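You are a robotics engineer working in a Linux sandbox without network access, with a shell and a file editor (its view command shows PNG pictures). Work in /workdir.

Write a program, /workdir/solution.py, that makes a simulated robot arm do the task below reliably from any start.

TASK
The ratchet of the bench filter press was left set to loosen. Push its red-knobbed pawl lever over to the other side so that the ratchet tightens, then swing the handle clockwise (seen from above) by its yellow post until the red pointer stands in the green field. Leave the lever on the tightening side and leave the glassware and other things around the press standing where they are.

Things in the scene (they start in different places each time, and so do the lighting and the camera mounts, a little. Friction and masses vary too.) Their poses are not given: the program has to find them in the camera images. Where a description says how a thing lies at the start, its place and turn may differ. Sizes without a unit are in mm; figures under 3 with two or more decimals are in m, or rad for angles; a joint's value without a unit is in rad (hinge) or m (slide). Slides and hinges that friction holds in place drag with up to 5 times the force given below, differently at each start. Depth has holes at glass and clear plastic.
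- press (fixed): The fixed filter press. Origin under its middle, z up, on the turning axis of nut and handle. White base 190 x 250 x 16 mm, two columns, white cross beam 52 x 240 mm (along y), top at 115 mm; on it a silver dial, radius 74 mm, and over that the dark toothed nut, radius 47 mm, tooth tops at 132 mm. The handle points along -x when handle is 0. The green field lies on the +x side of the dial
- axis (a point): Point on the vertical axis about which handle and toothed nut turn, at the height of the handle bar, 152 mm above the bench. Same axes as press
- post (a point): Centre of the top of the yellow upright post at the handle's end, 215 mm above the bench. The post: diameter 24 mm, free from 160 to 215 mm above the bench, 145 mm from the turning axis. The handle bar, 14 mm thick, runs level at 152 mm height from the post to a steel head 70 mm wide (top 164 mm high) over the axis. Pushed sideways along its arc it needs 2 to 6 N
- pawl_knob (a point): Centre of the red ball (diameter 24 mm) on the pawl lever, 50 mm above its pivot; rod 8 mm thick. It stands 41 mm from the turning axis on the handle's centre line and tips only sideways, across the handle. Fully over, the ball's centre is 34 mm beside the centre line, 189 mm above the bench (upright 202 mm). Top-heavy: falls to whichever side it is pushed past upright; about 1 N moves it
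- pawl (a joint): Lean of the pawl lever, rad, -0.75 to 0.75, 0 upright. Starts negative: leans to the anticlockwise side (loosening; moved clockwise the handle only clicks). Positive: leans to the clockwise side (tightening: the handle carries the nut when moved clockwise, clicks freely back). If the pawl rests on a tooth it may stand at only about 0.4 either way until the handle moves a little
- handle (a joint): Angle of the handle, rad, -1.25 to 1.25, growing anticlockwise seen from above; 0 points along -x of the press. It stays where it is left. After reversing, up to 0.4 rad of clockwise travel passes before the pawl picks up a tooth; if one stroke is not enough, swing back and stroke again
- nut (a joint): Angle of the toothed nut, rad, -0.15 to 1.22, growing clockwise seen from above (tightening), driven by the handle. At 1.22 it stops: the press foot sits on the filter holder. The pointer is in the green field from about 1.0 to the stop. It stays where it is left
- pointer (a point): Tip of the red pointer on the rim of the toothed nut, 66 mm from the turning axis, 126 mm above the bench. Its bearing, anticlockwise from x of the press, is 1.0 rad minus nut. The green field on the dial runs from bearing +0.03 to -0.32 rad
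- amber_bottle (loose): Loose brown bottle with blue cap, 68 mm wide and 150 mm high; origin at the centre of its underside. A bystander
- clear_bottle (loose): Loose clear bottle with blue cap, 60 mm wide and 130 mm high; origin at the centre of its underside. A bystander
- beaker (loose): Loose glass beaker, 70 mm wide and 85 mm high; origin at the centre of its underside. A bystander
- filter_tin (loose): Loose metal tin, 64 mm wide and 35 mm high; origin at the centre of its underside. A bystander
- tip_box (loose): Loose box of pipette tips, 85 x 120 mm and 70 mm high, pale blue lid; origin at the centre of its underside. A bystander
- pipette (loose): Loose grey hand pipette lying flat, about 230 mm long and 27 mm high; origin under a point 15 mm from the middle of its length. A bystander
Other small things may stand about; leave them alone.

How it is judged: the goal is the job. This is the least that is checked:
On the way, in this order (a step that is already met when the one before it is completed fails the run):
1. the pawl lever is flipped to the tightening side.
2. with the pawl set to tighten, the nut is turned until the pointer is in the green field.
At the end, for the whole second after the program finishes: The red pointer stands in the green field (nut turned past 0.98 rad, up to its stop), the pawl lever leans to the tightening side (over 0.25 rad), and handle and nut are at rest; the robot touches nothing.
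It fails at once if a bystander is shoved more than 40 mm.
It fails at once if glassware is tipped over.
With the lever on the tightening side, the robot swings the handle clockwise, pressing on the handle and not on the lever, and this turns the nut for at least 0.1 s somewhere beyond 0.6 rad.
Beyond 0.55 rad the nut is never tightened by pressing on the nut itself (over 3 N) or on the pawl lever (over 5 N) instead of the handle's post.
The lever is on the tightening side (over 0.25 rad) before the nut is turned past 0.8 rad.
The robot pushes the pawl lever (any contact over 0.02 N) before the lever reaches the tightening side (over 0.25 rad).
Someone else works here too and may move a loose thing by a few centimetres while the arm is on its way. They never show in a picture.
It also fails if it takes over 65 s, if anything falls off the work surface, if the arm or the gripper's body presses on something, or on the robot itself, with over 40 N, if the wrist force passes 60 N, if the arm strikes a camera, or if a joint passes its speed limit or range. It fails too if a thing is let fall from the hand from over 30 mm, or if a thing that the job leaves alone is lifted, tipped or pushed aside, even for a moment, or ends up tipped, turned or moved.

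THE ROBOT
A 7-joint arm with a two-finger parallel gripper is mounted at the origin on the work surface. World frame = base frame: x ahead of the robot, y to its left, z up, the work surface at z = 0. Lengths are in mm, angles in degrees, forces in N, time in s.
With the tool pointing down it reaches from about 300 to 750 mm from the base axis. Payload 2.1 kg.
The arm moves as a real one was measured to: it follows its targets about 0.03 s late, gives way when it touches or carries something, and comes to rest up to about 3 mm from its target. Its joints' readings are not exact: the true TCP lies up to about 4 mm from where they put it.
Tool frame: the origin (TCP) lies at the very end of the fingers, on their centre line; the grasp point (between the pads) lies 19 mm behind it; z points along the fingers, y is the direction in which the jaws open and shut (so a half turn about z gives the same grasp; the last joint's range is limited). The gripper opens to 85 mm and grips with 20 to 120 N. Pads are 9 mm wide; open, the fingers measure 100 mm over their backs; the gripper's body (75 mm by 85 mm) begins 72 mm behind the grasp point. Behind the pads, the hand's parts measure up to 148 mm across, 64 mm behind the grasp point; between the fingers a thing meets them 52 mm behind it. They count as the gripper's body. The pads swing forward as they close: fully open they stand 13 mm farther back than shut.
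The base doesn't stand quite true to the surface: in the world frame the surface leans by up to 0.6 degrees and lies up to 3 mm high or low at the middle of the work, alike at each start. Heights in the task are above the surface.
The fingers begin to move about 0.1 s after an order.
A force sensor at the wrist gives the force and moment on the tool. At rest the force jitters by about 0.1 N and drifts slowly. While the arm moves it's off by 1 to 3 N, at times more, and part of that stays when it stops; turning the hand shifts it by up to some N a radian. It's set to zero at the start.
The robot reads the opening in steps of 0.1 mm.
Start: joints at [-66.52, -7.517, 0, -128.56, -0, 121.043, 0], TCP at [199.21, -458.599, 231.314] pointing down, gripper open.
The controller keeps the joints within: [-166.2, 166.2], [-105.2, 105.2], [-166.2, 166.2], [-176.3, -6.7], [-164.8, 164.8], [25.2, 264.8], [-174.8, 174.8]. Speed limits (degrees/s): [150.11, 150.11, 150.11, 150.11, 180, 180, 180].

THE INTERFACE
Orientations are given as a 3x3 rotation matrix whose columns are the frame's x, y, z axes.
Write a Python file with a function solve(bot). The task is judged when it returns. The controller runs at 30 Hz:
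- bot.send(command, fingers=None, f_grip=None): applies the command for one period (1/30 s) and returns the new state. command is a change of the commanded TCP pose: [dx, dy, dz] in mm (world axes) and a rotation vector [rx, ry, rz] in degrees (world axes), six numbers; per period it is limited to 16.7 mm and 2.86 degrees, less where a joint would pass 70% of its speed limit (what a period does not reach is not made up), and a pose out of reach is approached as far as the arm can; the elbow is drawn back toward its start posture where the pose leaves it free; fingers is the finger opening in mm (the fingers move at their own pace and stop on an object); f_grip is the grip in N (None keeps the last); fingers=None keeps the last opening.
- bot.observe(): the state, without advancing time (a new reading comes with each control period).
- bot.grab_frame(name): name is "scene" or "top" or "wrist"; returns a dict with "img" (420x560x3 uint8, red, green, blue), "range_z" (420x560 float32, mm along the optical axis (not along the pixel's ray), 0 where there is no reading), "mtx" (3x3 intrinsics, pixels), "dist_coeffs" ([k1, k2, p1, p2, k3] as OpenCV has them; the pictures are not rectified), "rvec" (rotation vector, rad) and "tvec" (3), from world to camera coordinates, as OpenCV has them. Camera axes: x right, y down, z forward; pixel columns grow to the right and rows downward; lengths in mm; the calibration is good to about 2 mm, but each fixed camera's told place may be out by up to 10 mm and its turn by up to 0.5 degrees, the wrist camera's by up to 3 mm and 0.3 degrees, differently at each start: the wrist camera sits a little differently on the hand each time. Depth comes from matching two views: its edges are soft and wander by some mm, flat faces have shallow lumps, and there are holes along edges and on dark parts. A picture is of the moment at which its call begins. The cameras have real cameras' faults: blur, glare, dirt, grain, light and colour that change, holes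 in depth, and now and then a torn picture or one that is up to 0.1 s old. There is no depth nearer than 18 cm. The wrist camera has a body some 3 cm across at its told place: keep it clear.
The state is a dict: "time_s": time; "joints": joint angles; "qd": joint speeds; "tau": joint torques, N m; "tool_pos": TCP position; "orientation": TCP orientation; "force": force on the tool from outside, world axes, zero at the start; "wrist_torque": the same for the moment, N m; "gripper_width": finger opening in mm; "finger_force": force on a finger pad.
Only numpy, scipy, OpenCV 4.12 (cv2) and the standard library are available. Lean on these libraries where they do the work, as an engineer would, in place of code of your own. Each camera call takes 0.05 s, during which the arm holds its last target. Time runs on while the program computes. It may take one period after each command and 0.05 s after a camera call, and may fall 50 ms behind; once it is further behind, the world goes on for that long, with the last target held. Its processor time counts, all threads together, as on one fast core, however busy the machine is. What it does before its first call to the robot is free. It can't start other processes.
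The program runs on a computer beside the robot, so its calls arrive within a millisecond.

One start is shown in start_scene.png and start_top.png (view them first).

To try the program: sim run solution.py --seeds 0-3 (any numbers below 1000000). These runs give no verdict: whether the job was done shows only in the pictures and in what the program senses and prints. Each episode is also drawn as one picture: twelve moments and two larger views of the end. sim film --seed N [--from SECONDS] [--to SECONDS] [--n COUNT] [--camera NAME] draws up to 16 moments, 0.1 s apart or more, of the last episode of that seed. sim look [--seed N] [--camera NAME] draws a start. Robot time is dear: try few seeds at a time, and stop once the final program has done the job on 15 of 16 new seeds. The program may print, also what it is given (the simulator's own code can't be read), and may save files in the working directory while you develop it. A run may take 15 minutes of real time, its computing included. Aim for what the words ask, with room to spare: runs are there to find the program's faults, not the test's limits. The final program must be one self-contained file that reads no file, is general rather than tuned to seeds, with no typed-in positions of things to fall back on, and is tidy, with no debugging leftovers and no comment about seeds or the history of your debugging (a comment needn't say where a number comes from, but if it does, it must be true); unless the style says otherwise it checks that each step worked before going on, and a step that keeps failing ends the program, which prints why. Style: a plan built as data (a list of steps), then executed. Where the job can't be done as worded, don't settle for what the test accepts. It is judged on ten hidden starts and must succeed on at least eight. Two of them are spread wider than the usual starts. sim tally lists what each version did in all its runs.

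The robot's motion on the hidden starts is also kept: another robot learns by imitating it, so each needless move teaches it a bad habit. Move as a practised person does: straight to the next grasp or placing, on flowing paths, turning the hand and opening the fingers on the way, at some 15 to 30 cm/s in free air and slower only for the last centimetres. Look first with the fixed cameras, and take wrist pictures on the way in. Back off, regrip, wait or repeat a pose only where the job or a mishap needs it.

View /workdir/start_scene.png

View /workdir/start_top.png

```bash
cd /workdir; ls -la; sim --help; sim run --help; sim look --help; sim film --help; nproc; python3 -c "import matplotlib; print(matplotlib.__version__)"
```

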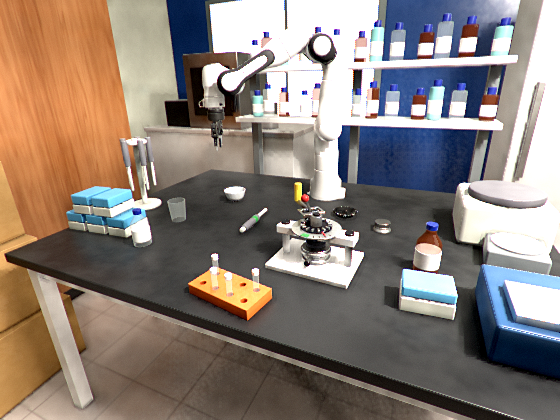

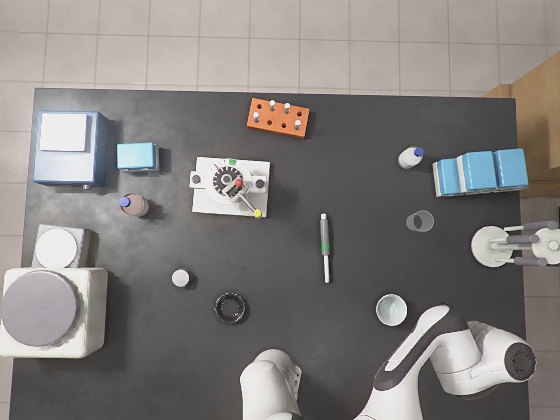

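```text
total 628
drwxr-xr-x  3 agent agent   4096 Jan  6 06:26 .
drwxr-xr-x 23 root  root    4096 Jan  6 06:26 ..
drwxr-xr-x  2 agent agent   4096 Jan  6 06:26 pics
-rw-r--r--  1 agent agent 356057 Jan  1  1970 start_scene.png
-rw-r--r--  1 agent agent 272686 Jan  1  1970 start_top.png
usage: sim [-h] {run,look,film,tally} ...

positional arguments:
  {run,look,film,tally}

options:
  -h, --help            show this help message and exit
usage: sim run [-h] [--seeds SEEDS] [--film] program

positional arguments:
  program

options:
  -h, --help     show this help message and exit
  --seeds SEEDS
  --film
usage: sim look [-h] [--seed SEED] [--camera CAMERA]

options:
  -h, --help       show this help message and exit
  --seed SEED
  --camera CAMERA
usage: sim film [-h] [--seed SEED] [--from START] [--to STOP] [--n N]
                [--camera CAMERA]

options:
  -h, --help       show this help message and exit
  --seed SEED
  --from START
  --to STOP
  --n N
  --camera CAMERA
4
Traceback (most recent call last):
  File "<string>", line 1, in <module>
    import matplotlib; print(matplotlib.__version__)
    ^^^^^^^^^^^^^^^^^
ModuleNotFoundError: No module named 'matplotlib'
```

```bash
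cd /workdir; cat > grab.py <<'E'
import numpy as np, pickle, time
def solve(bot):
    d={n:bot.grab_frame(n) for n in ("top","scene","wrist")}
    d['s']=bot.observe()
    import os,glob
    k=len(glob.glob('data/g*.pkl'))
    pickle.dump(d,open(f'data/g{k}.pkl','wb'))
    if k==0:
        print(d['s'])
        for n in ("top","scene","wrist"):
            print(n,{a:b for a,b in d[n].items() if a not in('img','range_z')})
E
mkdir -p data; sim run grab.py --seeds 0-7; ls data pics; sim look --seed 1 --camera wrist
```

```text
seed 0: ran (1.45 s)
  peaks (forces smoothed over 0.04 s; joint_speed as a share of its limit): {'wrist_N': 0.04, 'joint_speed': 0.0}
seed 1: ran (1.45 s)
  peaks (forces smoothed over 0.04 s; joint_speed as a share of its limit): {'wrist_N': 0.04, 'joint_speed': 0.0}
  printed:
    {'time_s': 0.15, 'joints': array([-6.65217610e+01, -7.53201621e+00,  3.76814249e-04, -1.28670513e+02,
           -4.75293341e-03,  1.21071129e+02,  1.74114131e-05]), 'qd': array([ 0.03523707, -0.18072879, -0.03595451, -0.00565392,  0.10267529,
            0.0540927 ,  0.0455709 ]), 'tau': array([  0.206789  , -26.78541746,   0.06628647,  23.9716295 ,
             0.68068201,   2.63778151,   0.1143584 ]), 'tool_pos': array([ 198.92854463, -458.01573802,  230.60204341]), 'orientation': array([[ 3.98445432e-01, -9.17191884e-01, -5.34401434e-04],
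           [-9.17191286e-01, -3.98445784e-01,  1.04978904e-03],
           [-1.17578799e-03,  7.18646884e-05, -9.99999306e-01]]), 'force': array([ 0.09793291, -0.00601884,  0.03747337]), 'wrist_torque': array([-0.00263896,  0.00024397, -0.00509696]), 'finger_force': 0.0, 'gripper_width': 85.43199999999999}
    top {'mtx': array([[400.67416667,   0.        , 279.5       ],
           [  0.        , 400.67416667, 209.5       ],
           [  0.        ,   0.        ,   1.        ]]), 'dist_coeffs': array([0., 0., 0., 0., 0.]), 'rvec': array([ 2.15214005, -2.19592405,  0.09596369]), 'tvec': array([  19.18798481,  516.90152318, 1340.67572259])}
    scene {'mtx': array([[320.88875,   0.     , 280.62   ],
           [  0.     , 320.94125, 202.71   ],
           [  0.     ,   0.     ,   1.     ]]), 'dist_coeffs': array([-3.283e-02,  3.659e-02, -2.300e-04,  3.000e-05, -1.260e-02]), 'rvec': array([ 1.18968321,  1.79429469, -1.24456429]), 'tvec': array([ 180.8074791 ,  -40.56842862, 1536.38880682])}
    wrist {'mtx': array([[369.36666667,   0.        , 276.93333333],
           [  0.        , 369.36666667, 209.61666667],
           [  0.        ,   0.        ,   1.        ]]), 'dist_coeffs': array([0.043, 0.   , 0.   , 0.   , 0.   ]), 'rvec': array([-2.8393563 , -0.58881761, -0.07401932]), 'tvec': array([  -5.01535886, -515.43866291,  284.56767822])}
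seed 2: ran (1.45 s)
  peaks (forces smoothed over 0.04 s; joint_speed as a share of its limit): {'wrist_N': 0.04, 'joint_speed': 0.0}
seed 3: ran (1.45 s)
  peaks (forces smoothed over 0.04 s; joint_speed as a share of its limit): {'wrist_N': 0.04, 'joint_speed': 0.0}
seed 4: ran (1.45 s)
  peaks (forces smoothed over 0.04 s; joint_speed as a share of its limit): {'wrist_N': 0.04, 'joint_speed': 0.0}
seed 5: ran (1.45 s)
  peaks (forces smoothed over 0.04 s; joint_speed as a share of its limit): {'wrist_N': 0.04, 'joint_speed': 0.0}
seed 6: ran (1.45 s)
  peaks (forces smoothed over 0.04 s; joint_speed as a share of its limit): {'wrist_N': 0.04, 'joint_speed': 0.0}
seed 7: ran (1.45 s)
  peaks (forces smoothed over 0.04 s; joint_speed as a share of its limit): {'wrist_N': 0.04, 'joint_speed': 0.0}
8 run
data:
g0.pkl
g1.pkl
g2.pkl
g3.pkl
g4.pkl
g5.pkl
g6.pkl
g7.pkl

pics:
picture: /workdir/pics/look_1.png
```

```bash
cd /workdir; cat > v.py <<'E'
import numpy as np, pickle, cv2
T=[];S=[]
for k in range(8):
    d=pickle.load(open(f'data/g{k}.pkl','rb'))
    T.append(d['top']['img']);S.append(d['scene']['img'])
    for n in ('top','scene','wrist'):
        R=cv2.Rodrigues(d[n]['rvec'])[0]; c=-R.T@d[n]['tvec']
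        if n=='wrist':
            Rt=d['s']['orientation']; print(k,n,(Rt.T@(c-d['s']['tool_pos'])).round(1),(Rt.T@R.T).round(3).tolist())
        else: print(k,n,c.round(0))
g=lambda L:np.vstack([np.hstack(L[i:i+3]) for i in (0,3,6)])[...,::-1]
cv2.imwrite('t.png',g(T+[d['wrist']['img']]));cv2.imwrite('s.png',g(S+[S[0]*0]))
E
python3 v.py
```

View /workdir/t.png

View /workdir/s.png

```text
0 top [ 394.    7. 1382.]
0 scene [1417.  386.  489.]
0 wrist [ -69.    -4.4 -170.9] [[0.001, 0.97, 0.245], [-1.0, 0.001, -0.001], [-0.001, -0.245, 0.97]]
1 top [ 409.   22. 1392.]
1 scene [1430.  416.  512.]
1 wrist [ -69.    -4.3 -171. ] [[0.001, 0.97, 0.245], [-1.0, 0.001, -0.001], [-0.001, -0.245, 0.97]]
2 top [ 422.    6. 1392.]
2 scene [1431.  401.  514.]
2 wrist [ -69.    -4.3 -171. ] [[0.001, 0.969, 0.245], [-1.0, 0.001, -0.001], [-0.001, -0.245, 0.969]]
3 top [ 416.   -5. 1364.]
3 scene [1413.  406.  531.]
3 wrist [ -69.    -4.4 -170.9] [[0.001, 0.97, 0.245], [-1.0, 0.001, -0.001], [-0.001, -0.245, 0.97]]
4 top [ 406.   18. 1372.]
4 scene [1421.  396.  515.]
4 wrist [ -69.    -4.4 -171. ] [[0.001, 0.97, 0.245], [-1.0, 0.001, -0.001], [-0.001, -0.245, 0.97]]
5 top [ 396.   -7. 1384.]
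5 scene [1428.  425.  517.]
5 wrist [ -69.    -4.4 -170.9] [[0.001, 0.97, 0.245], [-1.0, 0.001, -0.001], [-0.001, -0.245, 0.97]]
6 top [ 431.   -7. 1377.]
6 scene [1415.  404.  523.]
6 wrist [ -69.    -4.4 -171. ] [[0.001, 0.97, 0.245], [-1.0, 0.001, -0.001], [-0.001, -0.245, 0.97]]
7 top [ 390.   -4. 1367.]
7 scene [1405.  392.  489.]
7 wrist [ -69.    -4.4 -171. ] [[0.001, 0.97, 0.245], [-1.0, 0.001, -0.001], [-0.001, -0.245, 0.97]]
```

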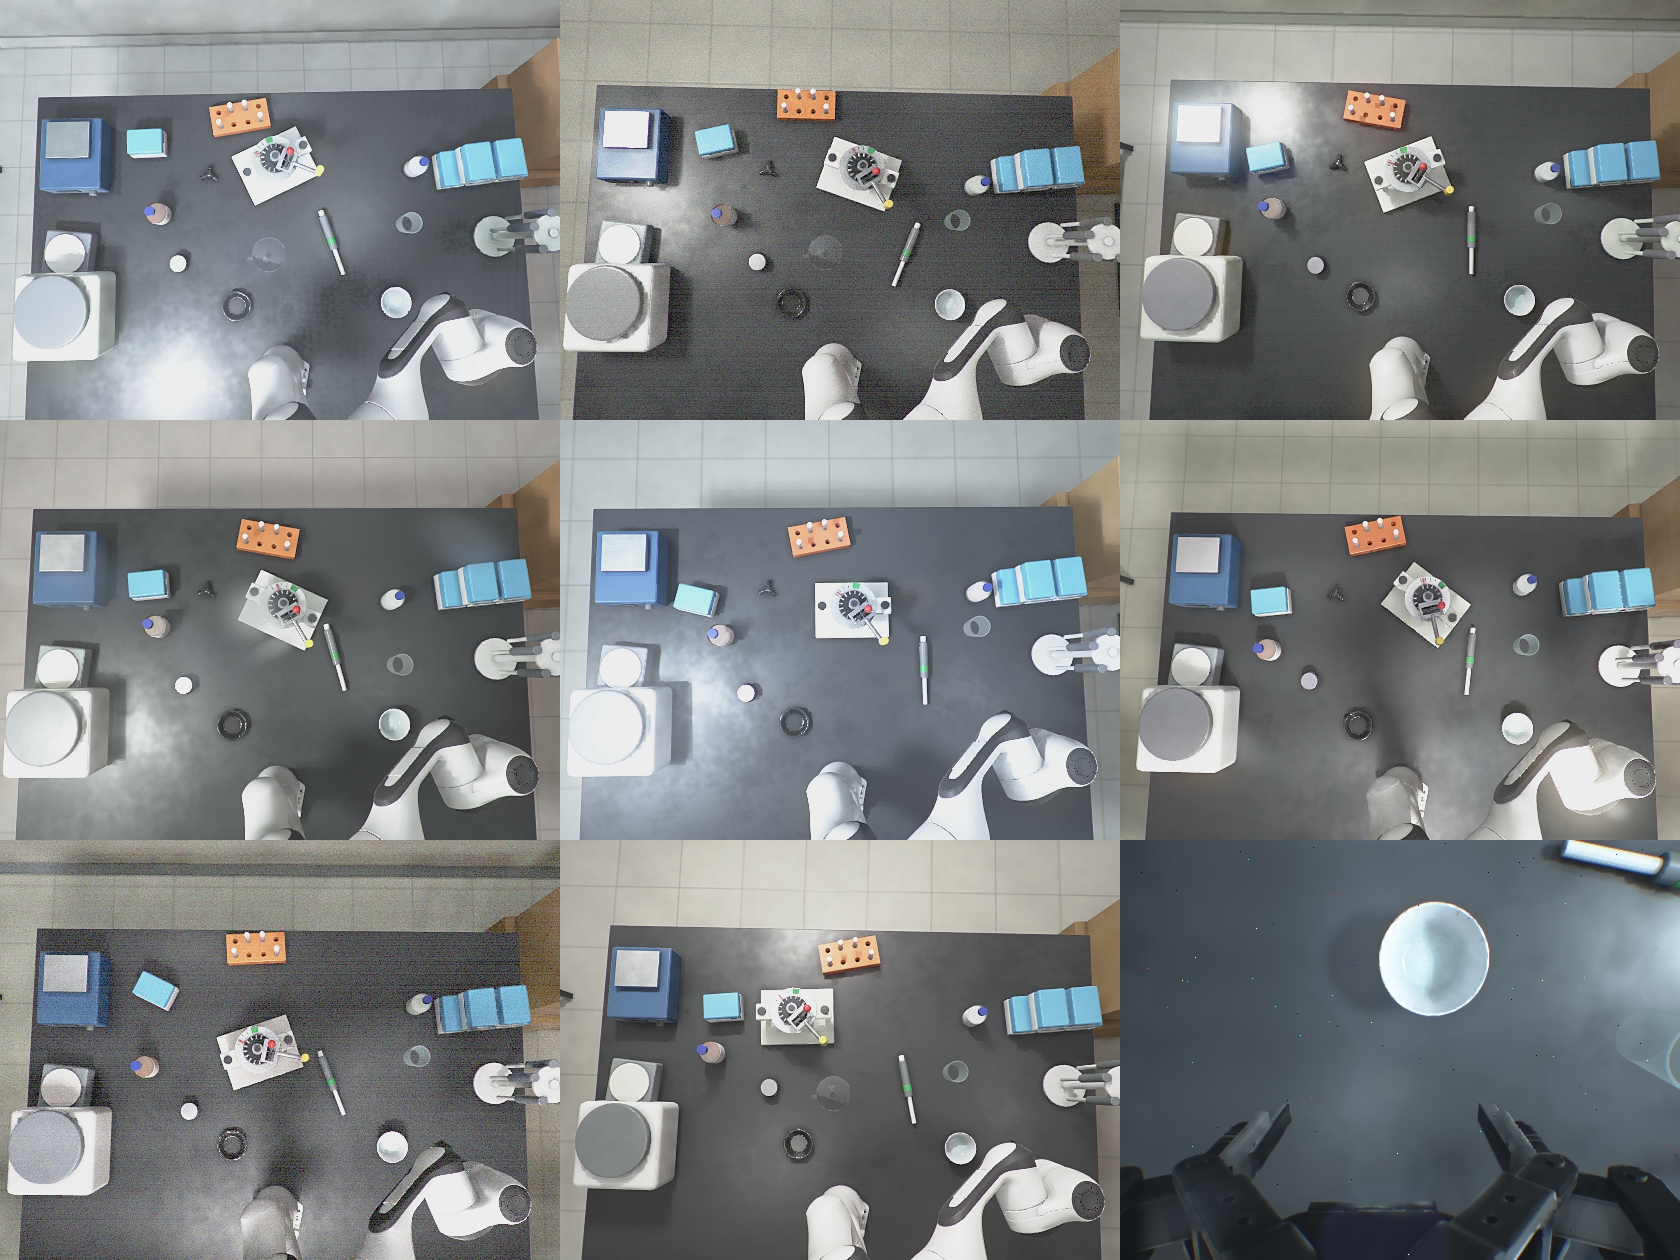

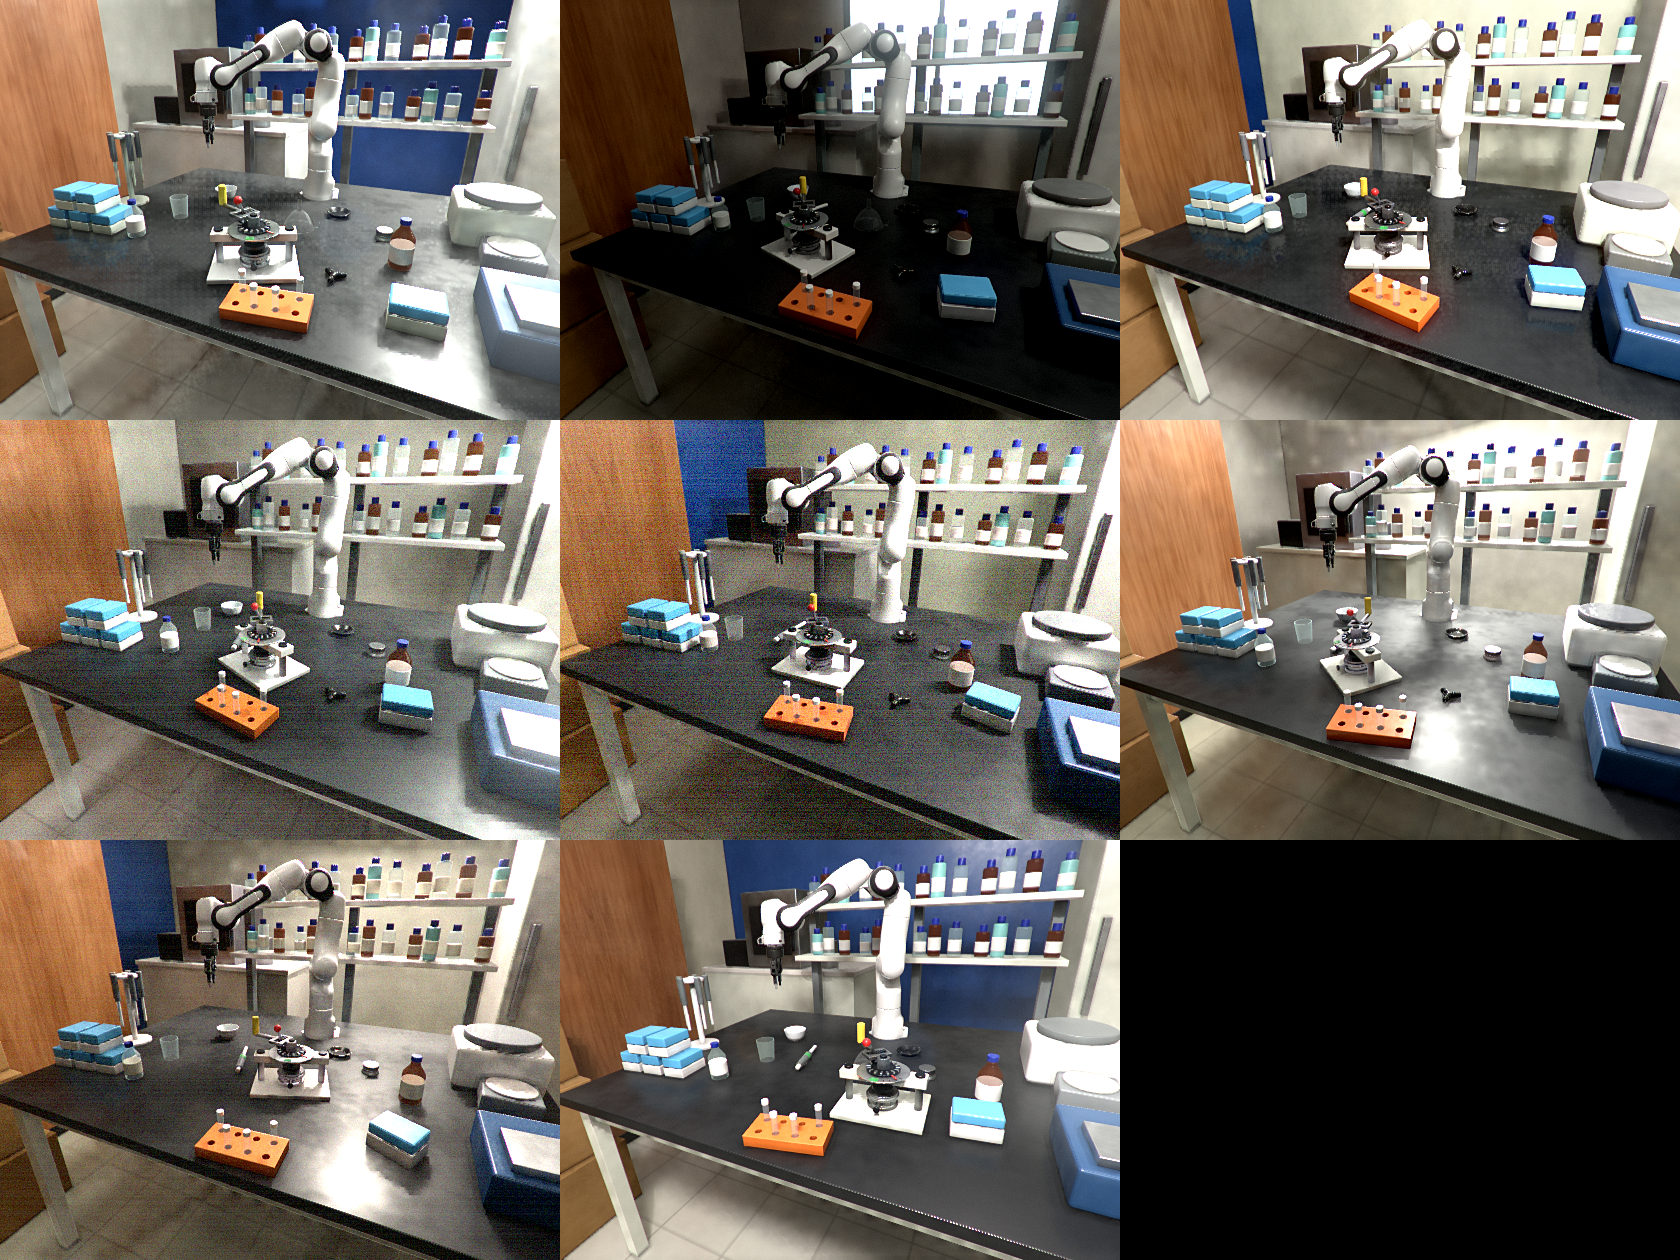

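```bash
cd /workdir; cat > v.py <<'E'
import numpy as np, pickle, cv2
def cloud(f):
    h,w=f['range_z'].shape
    uv=np.stack(np.meshgrid(np.arange(w),np.arange(h)),-1).reshape(-1,1,2).astype(np.float32)
    n=cv2.undistortPoints(uv,f['mtx'],f['dist_coeffs']).reshape(h,w,2)
    p=np.dstack([n,np.ones((h,w))])*f['range_z'][...,None]
    R=cv2.Rodrigues(f['rvec'])[0]
    return (p-f['tvec'])@R
C=[(277,160),(300,172),(287,172),(283,183),(293,183),(306,180),(260,210),(236,172)]
rows=[]
for k in range(8):
    d=pickle.load(open(f'data/g{k}.pkl','rb'));f=d['top']
    P=cloud(f);u,v=C[k];sl=np.s_[v-55:v+55,u-55:u+55]
    z=cv2.applyColorMap(np.clip(P[...,2]/230*255,0,255).astype(np.uint8),cv2.COLORMAP_TURBO);z[f['range_z']==0]=0
    rows.append(cv2.resize(np.hstack([f['img'][sl][...,::-1],z[sl]]),None,fx=4,fy=4,interpolation=cv2.INTER_NEAREST))
cv2.imwrite('t.png',np.vstack([np.hstack(rows[i:i+2]) for i in range(0,8,2)]))
E
python3 v.py
```

View /workdir/t.png

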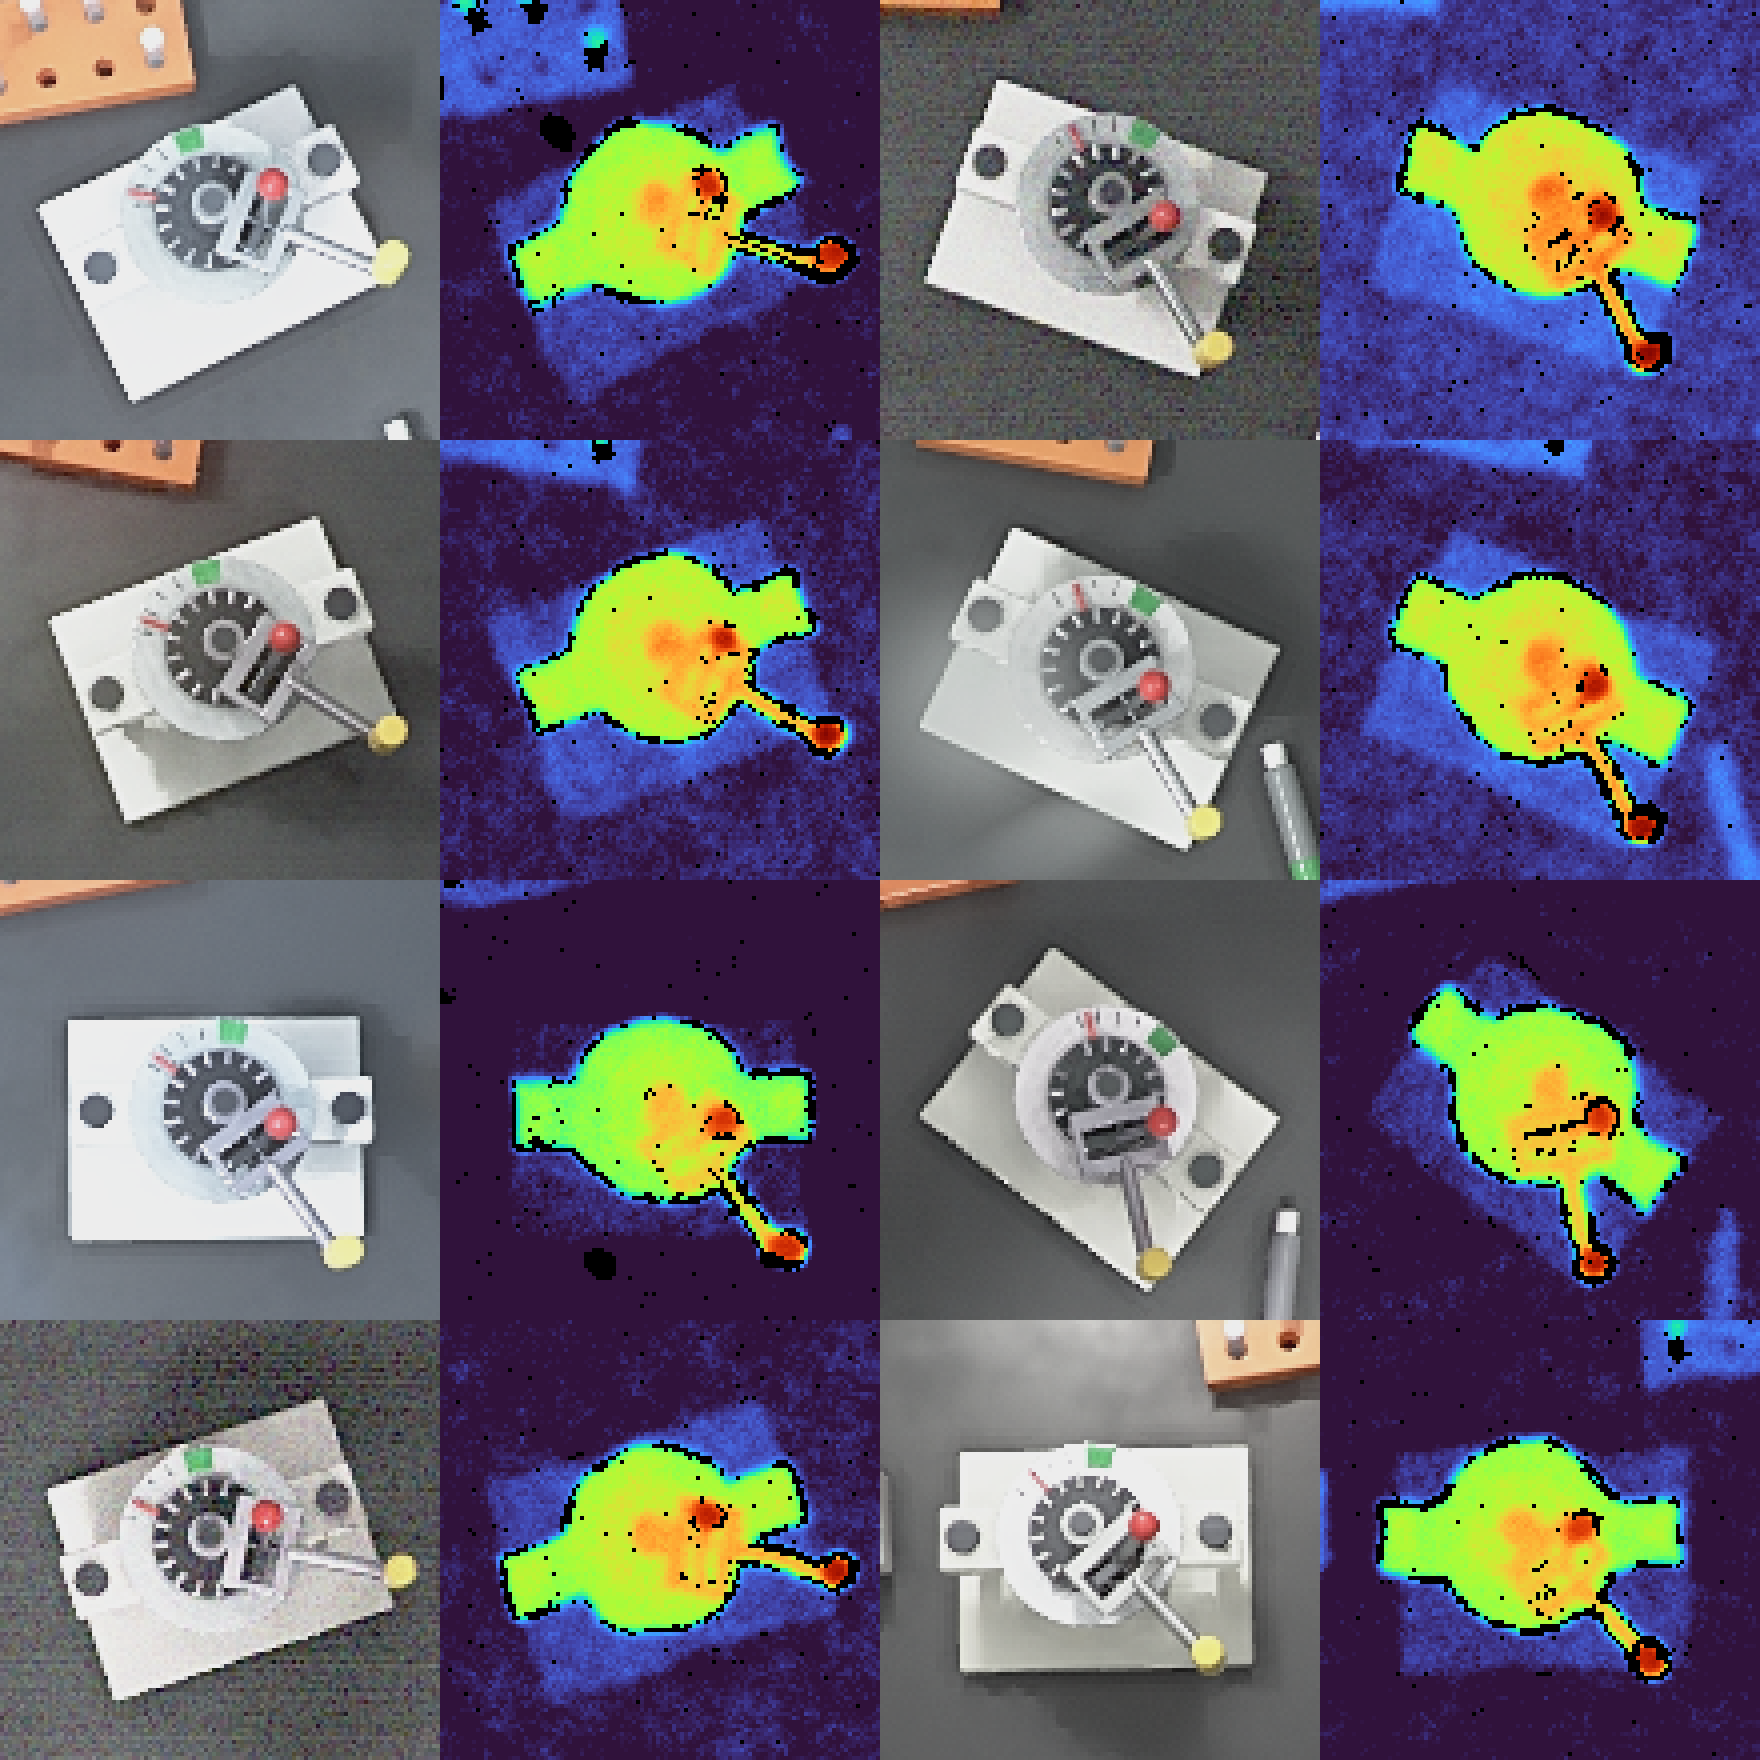

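```bash
cd /workdir; cat > p1.py <<'E'
import numpy as np, pickle, cv2, time
def cloud(f):
    h,w=f['range_z'].shape
    uv=np.stack(np.meshgrid(np.arange(w),np.arange(h)),-1).reshape(-1,1,2).astype(np.float32)
    n=cv2.undistortPoints(uv,f['mtx'],f['dist_coeffs']).reshape(h,w,2)
    p=np.dstack([n,np.ones((h,w))])*f['range_z'][...,None]
    R=cv2.Rodrigues(f['rvec'])[0]
    return (p-f['tvec'])@R
def sample(f,pts):
    uv=cv2.projectPoints(pts.reshape(-1,3),f['rvec'],f['tvec'],f['mtx'],f['dist_coeffs'])[0].reshape(*pts.shape[:2],2).astype(np.float32)
    return cv2.remap(f['img'],uv,None,cv2.INTER_CUBIC)
def coarse(f):
    P=cloud(f)[f['range_z']>0]
    cell=5.
    P=P[(P[:,2]>90)&(P[:,2]<180)]
    g=(np.histogram2d(P[:,1],P[:,0],[np.arange(-600,601,cell),np.arange(100,1001,cell)])[0]>0).astype(np.float32)
    x,y=np.meshgrid(*[np.arange(-28,29)*cell]*2)
    best=[]
    for a in np.radians(np.arange(-90,90,5)):
        u=x*np.cos(a)+y*np.sin(a);v=-x*np.sin(a)+y*np.cos(a)
        t=((np.hypot(x,y)<74)|((abs(u)<26)&(abs(v)<120))).astype(np.float32)
        _,s,_,l=cv2.minMaxLoc(cv2.matchTemplate(g,t,cv2.TM_CCOEFF_NORMED))
        best.append((s,100+(l[0]+28.5)*cell,-600+(l[1]+28.5)*cell,a))
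    return max(best)
if __name__=='__main__':
  out=[]
  for k in range(8):
    f=pickle.load(open(f'data/g{k}.pkl','rb'))['top']
    t=time.time();s,cx,cy,a=coarse(f);print(k,s,cx,cy,np.degrees(a),time.time()-t)
    u,v=np.meshgrid(np.arange(-130,130,.5),-np.arange(-130,130,.5))
    im=sample(f,np.dstack([cx+u*np.cos(a)-v*np.sin(a),cy+u*np.sin(a)+v*np.cos(a),u*0+120]))
    im=np.ascontiguousarray(im[...,::-1])
    for r in (47,66,74,100): cv2.circle(im,(260,260),2*r,(255,128,0),1)
    out.append(im)
  cv2.imwrite('t.png',np.vstack([np.hstack(out[:4]),np.hstack(out[4:])]))
E
python3 p1.py
```

View /workdir/t.png

```text
0 0.8979645371437073 677.5 17.5 25.0 0.05972409248352051
1 0.8931258320808411 657.5 -77.5 -20.0 0.039162635803222656
2 0.9037892818450928 627.5 -12.5 20.0 0.03920340538024902
3 0.9172722697257996 597.5 -22.5 -25.0 0.04026627540588379
4 0.9032074213027954 582.5 -52.5 0.0 0.04163360595703125
5 0.9031843543052673 617.5 -77.5 -35.0 0.038823843002319336
6 0.9369723200798035 517.5 52.5 20.0 0.04039764404296875
7 0.8999806642532349 632.5 167.5 5.0 0.03957700729370117
```

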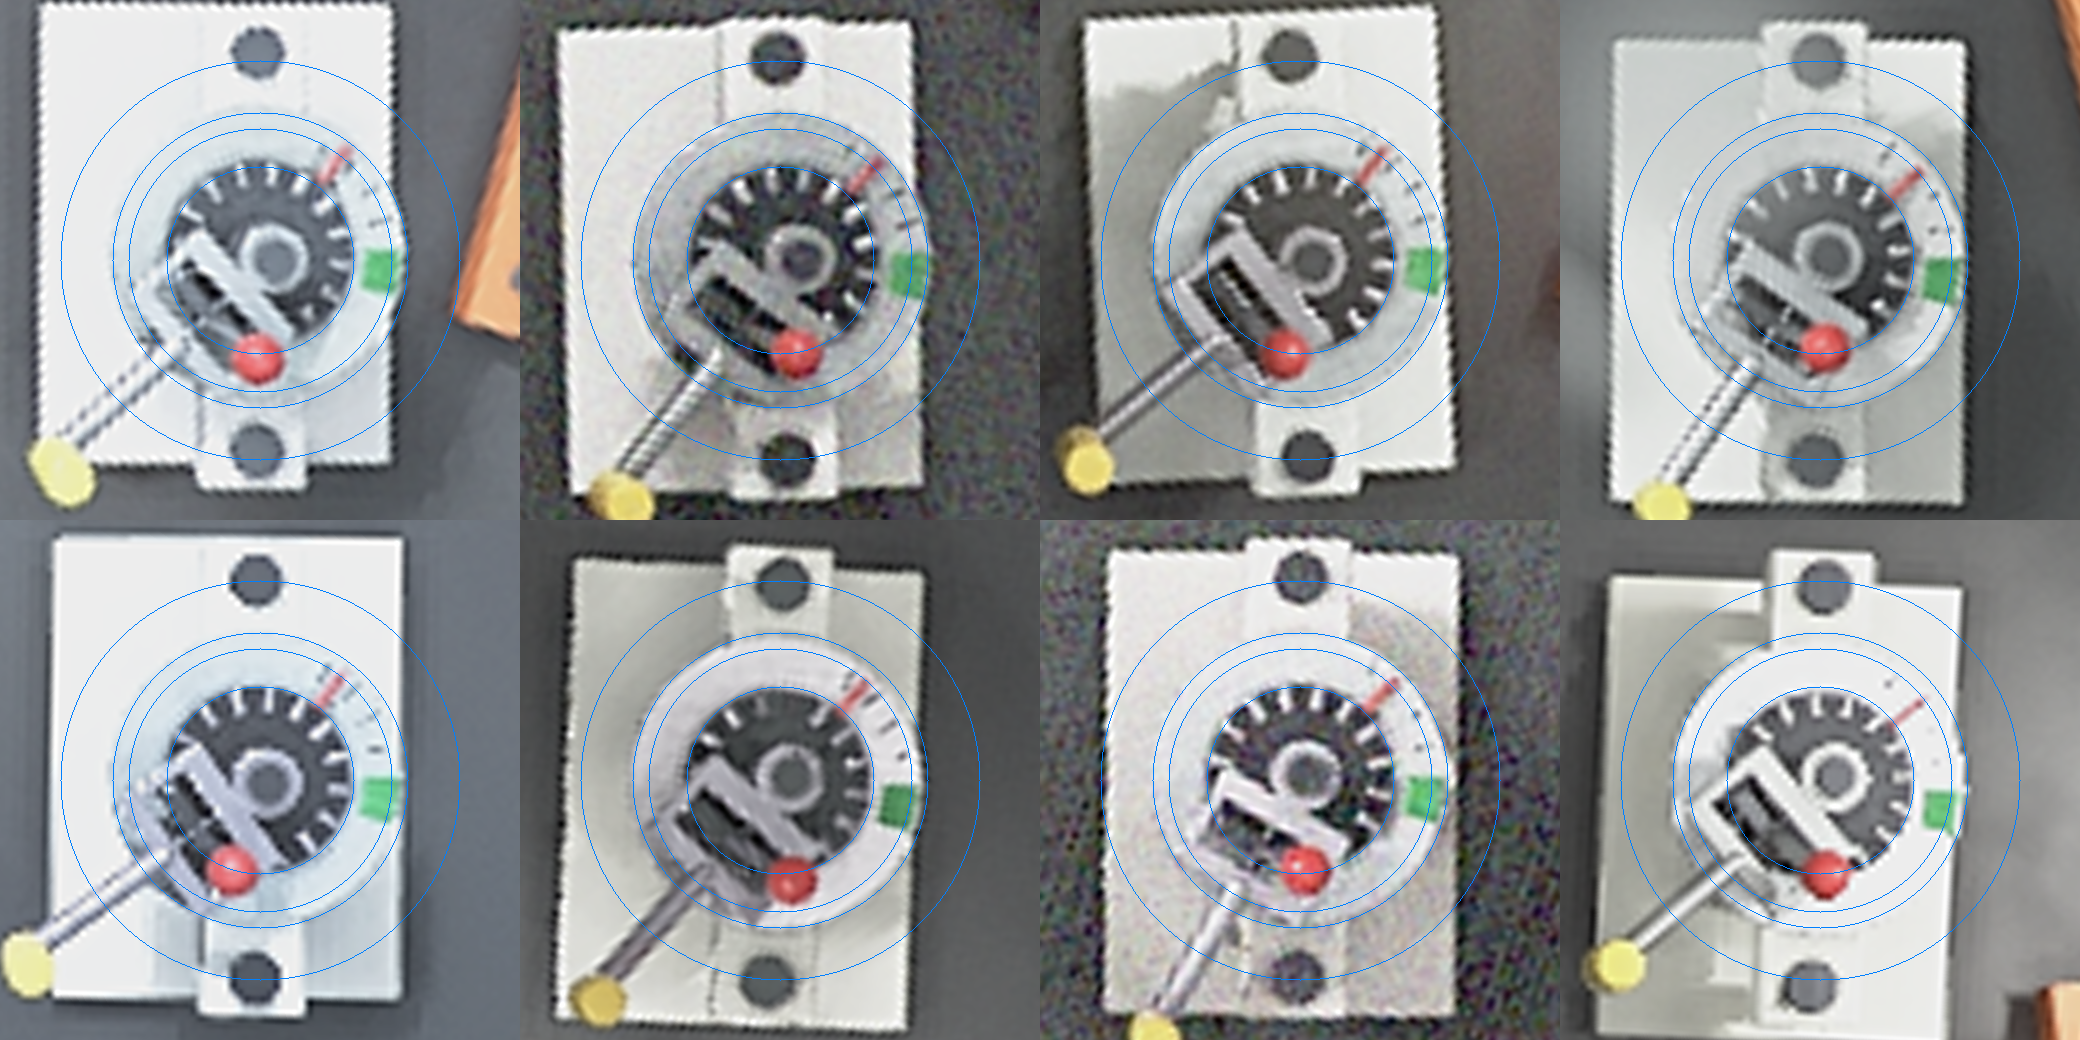

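```bash
cd /workdir; cat > core.py <<'E'
import cv2
import numpy as np
from scipy.interpolate import BPoly
from scipy.spatial.transform import Rotation

DT = 1 / 30

DIAL_R, DIAL_Z = 74, 119
BEAM_HALF = (26, 120)
BOLT_SPAN, BOLT_R, BOLT_Z = 100, 13, 120
POST_ARM, POST_R, POST_FOOT, POST_TOP = 145, 12, 160, 215
KNOB_ARM, KNOB_R, LEVER, PIVOT_Z, LEAN_MAX = 41, 12, 50, 152, 0.75
POINTER_Z = 126
FIELD_BEARING = -0.145


class Failure(Exception):
    """A step did not work."""


def unit(angle):
    return np.stack([np.cos(angle), np.sin(angle)], -1)


def bearing(v):
    return np.arctan2(v[1], v[0])


def wrap(angle):
    return (angle + np.pi) % (2 * np.pi) - np.pi


def at_height(xy, z):
    xy = np.asarray(xy, float)
    return np.concatenate([xy, np.broadcast_to(z, xy.shape[:-1])[..., None]], -1)


def red(rgb):
    return rgb[..., 0] - rgb[..., 1:].max(-1)


def green(rgb):
    return rgb[..., 1] - rgb[..., ::2].max(-1)


def yellow(rgb):
    return rgb[..., :2].min(-1) - rgb[..., 2]


def dark(rgb):
    return -rgb.mean(-1)


class View:
    def __init__(self, frame):
        self.frame = frame
        self.img = frame["img"].astype(np.float32)
        self.rot = cv2.Rodrigues(np.asarray(frame["rvec"], float))[0]
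        self.eye = -self.rot.T @ frame["tvec"]
        self.lift = 0.0

    def cloud(self, stride=1):
        f = self.frame
        v, u = np.nonzero(f["range_z"][::stride, ::stride])
        v, u = v * stride, u * stride
        rays = cv2.undistortPoints(np.c_[u, v].astype(np.float32)[:, None], f["mtx"], f["dist_coeffs"])[:, 0]
        return (at_height(rays, 1.0) * f["range_z"][v, u, None]) @ self.rot + self.eye

    def colours(self, points):
        f = self.frame
        cam = (points + (0, 0, self.lift) - self.eye) @ self.rot.T
        uv = cv2.projectPoints(cam.reshape(-1, 3), np.zeros(3), np.zeros(3), f["mtx"], f["dist_coeffs"])[0]
        uv = uv.reshape(*points.shape[:2], 2).astype(np.float32)
        return cv2.remap(self.img, uv, None, cv2.INTER_LINEAR)

    def find_spot(self, colour, xy, radius, z, reach, foot=None):
        margin = int(radius + 6)
        shift = np.zeros(2); scale = 1
        if foot is not None:
            scale = (self.eye[2] - self.lift - z) / (self.eye[2] - self.lift - foot)
            shift = (xy - self.eye[:2]) * (scale - 1)
        half = margin + int(np.abs(shift).max())
        outline = unit(np.linspace(0, 2 * np.pi, 48)) * radius
        hull = cv2.convexHull(np.round((np.r_[outline, outline * scale + shift] + half) * 16).astype(np.int32))
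        shape = cv2.fillConvexPoly(np.zeros((2 * half + 1,) * 2, np.uint8), hull, 255, cv2.LINE_AA, 4)
        ticks = np.arange(-half - reach, half + reach + 1)
        patch = colour(self.colours(at_height(xy + np.dstack(np.meshgrid(ticks, ticks)), z)))
        template = shape.astype(np.float32)
        match = cv2.matchTemplate(patch, template - template.mean(), cv2.TM_CCORR)
        _, _, _, (i, j) = cv2.minMaxLoc(match)
        under = patch[j:j + 2 * half + 1, i:i + 2 * half + 1]
        quality = float(cv2.matchTemplate(under, template, cv2.TM_CCOEFF_NORMED)[0, 0])
        return xy + (i - reach, j - reach), quality


def find_outline(points):
    cell = 5.0
    xs, ys = np.arange(150, 1000, cell), np.arange(-600, 600, cell)
    points = points[(points[:, 2] > 90) & (points[:, 2] < 180)]
    raised = (np.histogram2d(points[:, 1], points[:, 0], [ys, xs])[0] > 0).astype(np.float32)
    grid = np.dstack(np.meshgrid(*[np.arange(-28, 29) * cell] * 2))
    fits = []
    for yaw in np.radians(np.arange(-90, 90, 5)):
        beam = (abs(grid @ unit(yaw)) < BEAM_HALF[0]) & (abs(grid @ unit(yaw + np.pi / 2)) < BEAM_HALF[1])
        shape = (beam | (np.linalg.norm(grid, axis=-1) < DIAL_R)).astype(np.float32)
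        _, score, _, (i, j) = cv2.minMaxLoc(cv2.matchTemplate(raised, shape, cv2.TM_CCOEFF_NORMED))
        fits.append((score, xs[i] + 28.5 * cell, ys[j] + 28.5 * cell, yaw))
    score, x, y, yaw = max(fits)
    return np.array([x, y]), yaw, score

def survey(view):
    pts = view.cloud()
    axis, yaw, score = find_outline(pts)
    r = np.linalg.norm(pts[:, :2]-axis, axis=1)
    ring = pts[(r>52)&(r<70)&((pts[:,:2]-axis)@unit(yaw)>0)]
    bench = pts[(r>170)&(r<300)]
    dz=np.median(ring[:,2])
    view.lift = dz-DIAL_Z
    b=[view.find_spot(dark, axis+s*BOLT_SPAN*unit(yaw+np.pi/2), BOLT_R, BOLT_Z, 12) for s in (1,-1)]
    axis=(b[0][0]+b[1][0])/2; yaw=bearing(b[0][0]-b[1][0])-np.pi/2
    a=yaw+np.pi+np.linspace(-1.35,1.35,136)
    y=yellow(view.colours(at_height(axis+POST_ARM*unit(a),205)[None]))[0]
    h=a[np.argmax(cv2.blur(y[None],(7,1))[0])]
    post,q=view.find_spot(yellow,axis+POST_ARM*unit(h),POST_R,POST_TOP,12,POST_FOOT)
    h=bearing(post-axis)
    k,qk=view.find_spot(red,axis+KNOB_ARM*unit(h)+28*unit(h+np.pi/2),KNOB_R,190,15)
    print('score %.2f dial %.1f bench %.1f bolts %.2f %.2f span %.1f yaw %.3f handle %.3f postq %.2f R %.1f knob %.2f rad %.1f lat %.1f'%(score,dz,np.median(bench[:,2]),b[0][1],b[1][1],np.linalg.norm(b[0][0]-b[1][0]),yaw,wrap(h-yaw-np.pi),q,np.linalg.norm(post-axis),qk,(k-axis)@unit(h),(k-axis)@unit(h+np.pi/2)), axis)
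    return axis,yaw,h
E
cat > o.py <<'E'
from core import *
import pickle
for k in range(8): survey(View(pickle.load(open(f'data/g{k}.pkl','rb'))['top']))
E
python3 o.py
cp core.py d1.py; cat >> d1.py <<'E'

def solve(bot):
    import pickle
    top=bot.grab_frame('top')
    axis,yaw,h=survey(View(top))
    s=bot.observe(); p=s['tool_pos'].copy(); a0=bearing(s['orientation'][:2,0]); a1=wrap(h+np.pi)
    S=axis+41*unit(h)+68*unit(h+np.pi/2)
    c=BPoly(np.array([p,at_height(p[:2]*.6+S*.4,300),at_height(S,380),at_height(S,320)])[:,None],[0,1])
    cur=p.copy(); ca=a0; log=[]; fr=[]
    def go(q,a):
        nonlocal cur,ca
        s=bot.send(np.r_[q-cur,0,0,np.degrees(a-ca)],0); cur=q;ca=a
        log.append(np.r_[s['time_s'],q,s['tool_pos'],a,bearing(s['orientation'][:2,0]),s['force'],s['orientation'][:2,2],s['gripper_width']])
    N=110
    for i in range(1,N+1):
        t=i/N;t=t*t*(3-2*t); go(c(t),a0+(a1-a0)*t)
    for i in range(46):
        if i%9==0: fr.append((bot.grab_frame('wrist'),bot.observe()))
        go(cur-(0,0,2),ca)
    for i in range(20): go(cur,ca)
    fr.append((bot.grab_frame('wrist'),bot.observe()))
    pickle.dump(dict(top=top,fr=fr,log=np.array(log),geo=(axis,yaw,h)),open('data/w%d.pkl'%axis[0],'wb'))
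E
sim run d1.py --seeds 0-1; ls data
```

```text
score 0.90 dial 115.6 bench -1.3 bolts 0.97 0.85 span 198.7 yaw 0.434 handle 0.751 postq 0.95 R 146.1 knob 0.94 rad 40.7 lat 23.5 [675.  21.]
score 0.89 dial 131.1 bench 12.8 bolts 0.92 0.86 span 198.0 yaw -0.321 handle 0.868 postq 0.92 R 143.6 knob 0.93 rad 39.9 lat 20.5 [656.5 -76.5]
score 0.90 dial 122.9 bench 4.4 bolts 0.95 0.88 span 199.2 yaw 0.394 handle 0.643 postq 0.90 R 143.3 knob 0.93 rad 38.4 lat 20.6 [625.5 -11.5]
score 0.92 dial 125.8 bench 7.8 bolts 0.87 0.86 span 197.7 yaw -0.447 handle 0.973 postq 0.93 R 144.1 knob 0.93 rad 40.1 lat 20.4 [595. -22.]
score 0.90 dial 109.0 bench -10.0 bolts 0.97 0.93 span 200.0 yaw 0.000 handle 0.620 postq 0.93 R 145.2 knob 0.94 rad 40.2 lat 20.0 [581.5 -52.5]
score 0.90 dial 113.5 bench -2.9 bolts 0.84 0.91 span 198.7 yaw -0.653 handle 0.878 postq 0.89 R 144.2 knob 0.93 rad 39.5 lat 30.4 [615.5 -77.5]
score 0.94 dial 118.7 bench 1.3 bolts 0.91 0.87 span 199.3 yaw 0.340 handle 1.043 postq 0.89 R 145.2 knob 0.93 rad 40.3 lat 20.7 [516.5  53.5]
score 0.90 dial 115.2 bench -2.3 bolts 0.93 0.92 span 199.5 yaw 0.047 handle 0.740 postq 0.89 R 142.2 knob 0.91 rad 38.2 lat 30.8 [631.5 163.5]
seed 0: ran (7.57 s)
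  peaks (forces smoothed over 0.04 s; joint_speed as a share of its limit): {'wrist_N': 0.95, 'joint_speed': 0.17}
  printed:
    score 0.92 dial 125.8 bench 7.8 bolts 0.87 0.86 span 197.7 yaw -0.447 handle 0.973 postq 0.93 R 144.1 knob 0.93 rad 40.1 lat 20.4 [595. -22.]
seed 1: ran (7.57 s)
  peaks (forces smoothed over 0.04 s; joint_speed as a share of its limit): {'wrist_N': 1.04, 'joint_speed': 0.34}
  printed:
    score 0.90 dial 115.6 bench -1.3 bolts 0.97 0.85 span 198.7 yaw 0.434 handle 0.751 postq 0.95 R 146.1 knob 0.94 rad 40.7 lat 23.5 [675.  21.]
seed 0 drawn, picture: /workdir/pics/film_10_0.png
seed 1 drawn, picture: /workdir/pics/film_10_1.png
2 run
g0.pkl
g1.pkl
g2.pkl
g3.pkl
g4.pkl
g5.pkl
g6.pkl
g7.pkl
w595.pkl
w675.pkl
```

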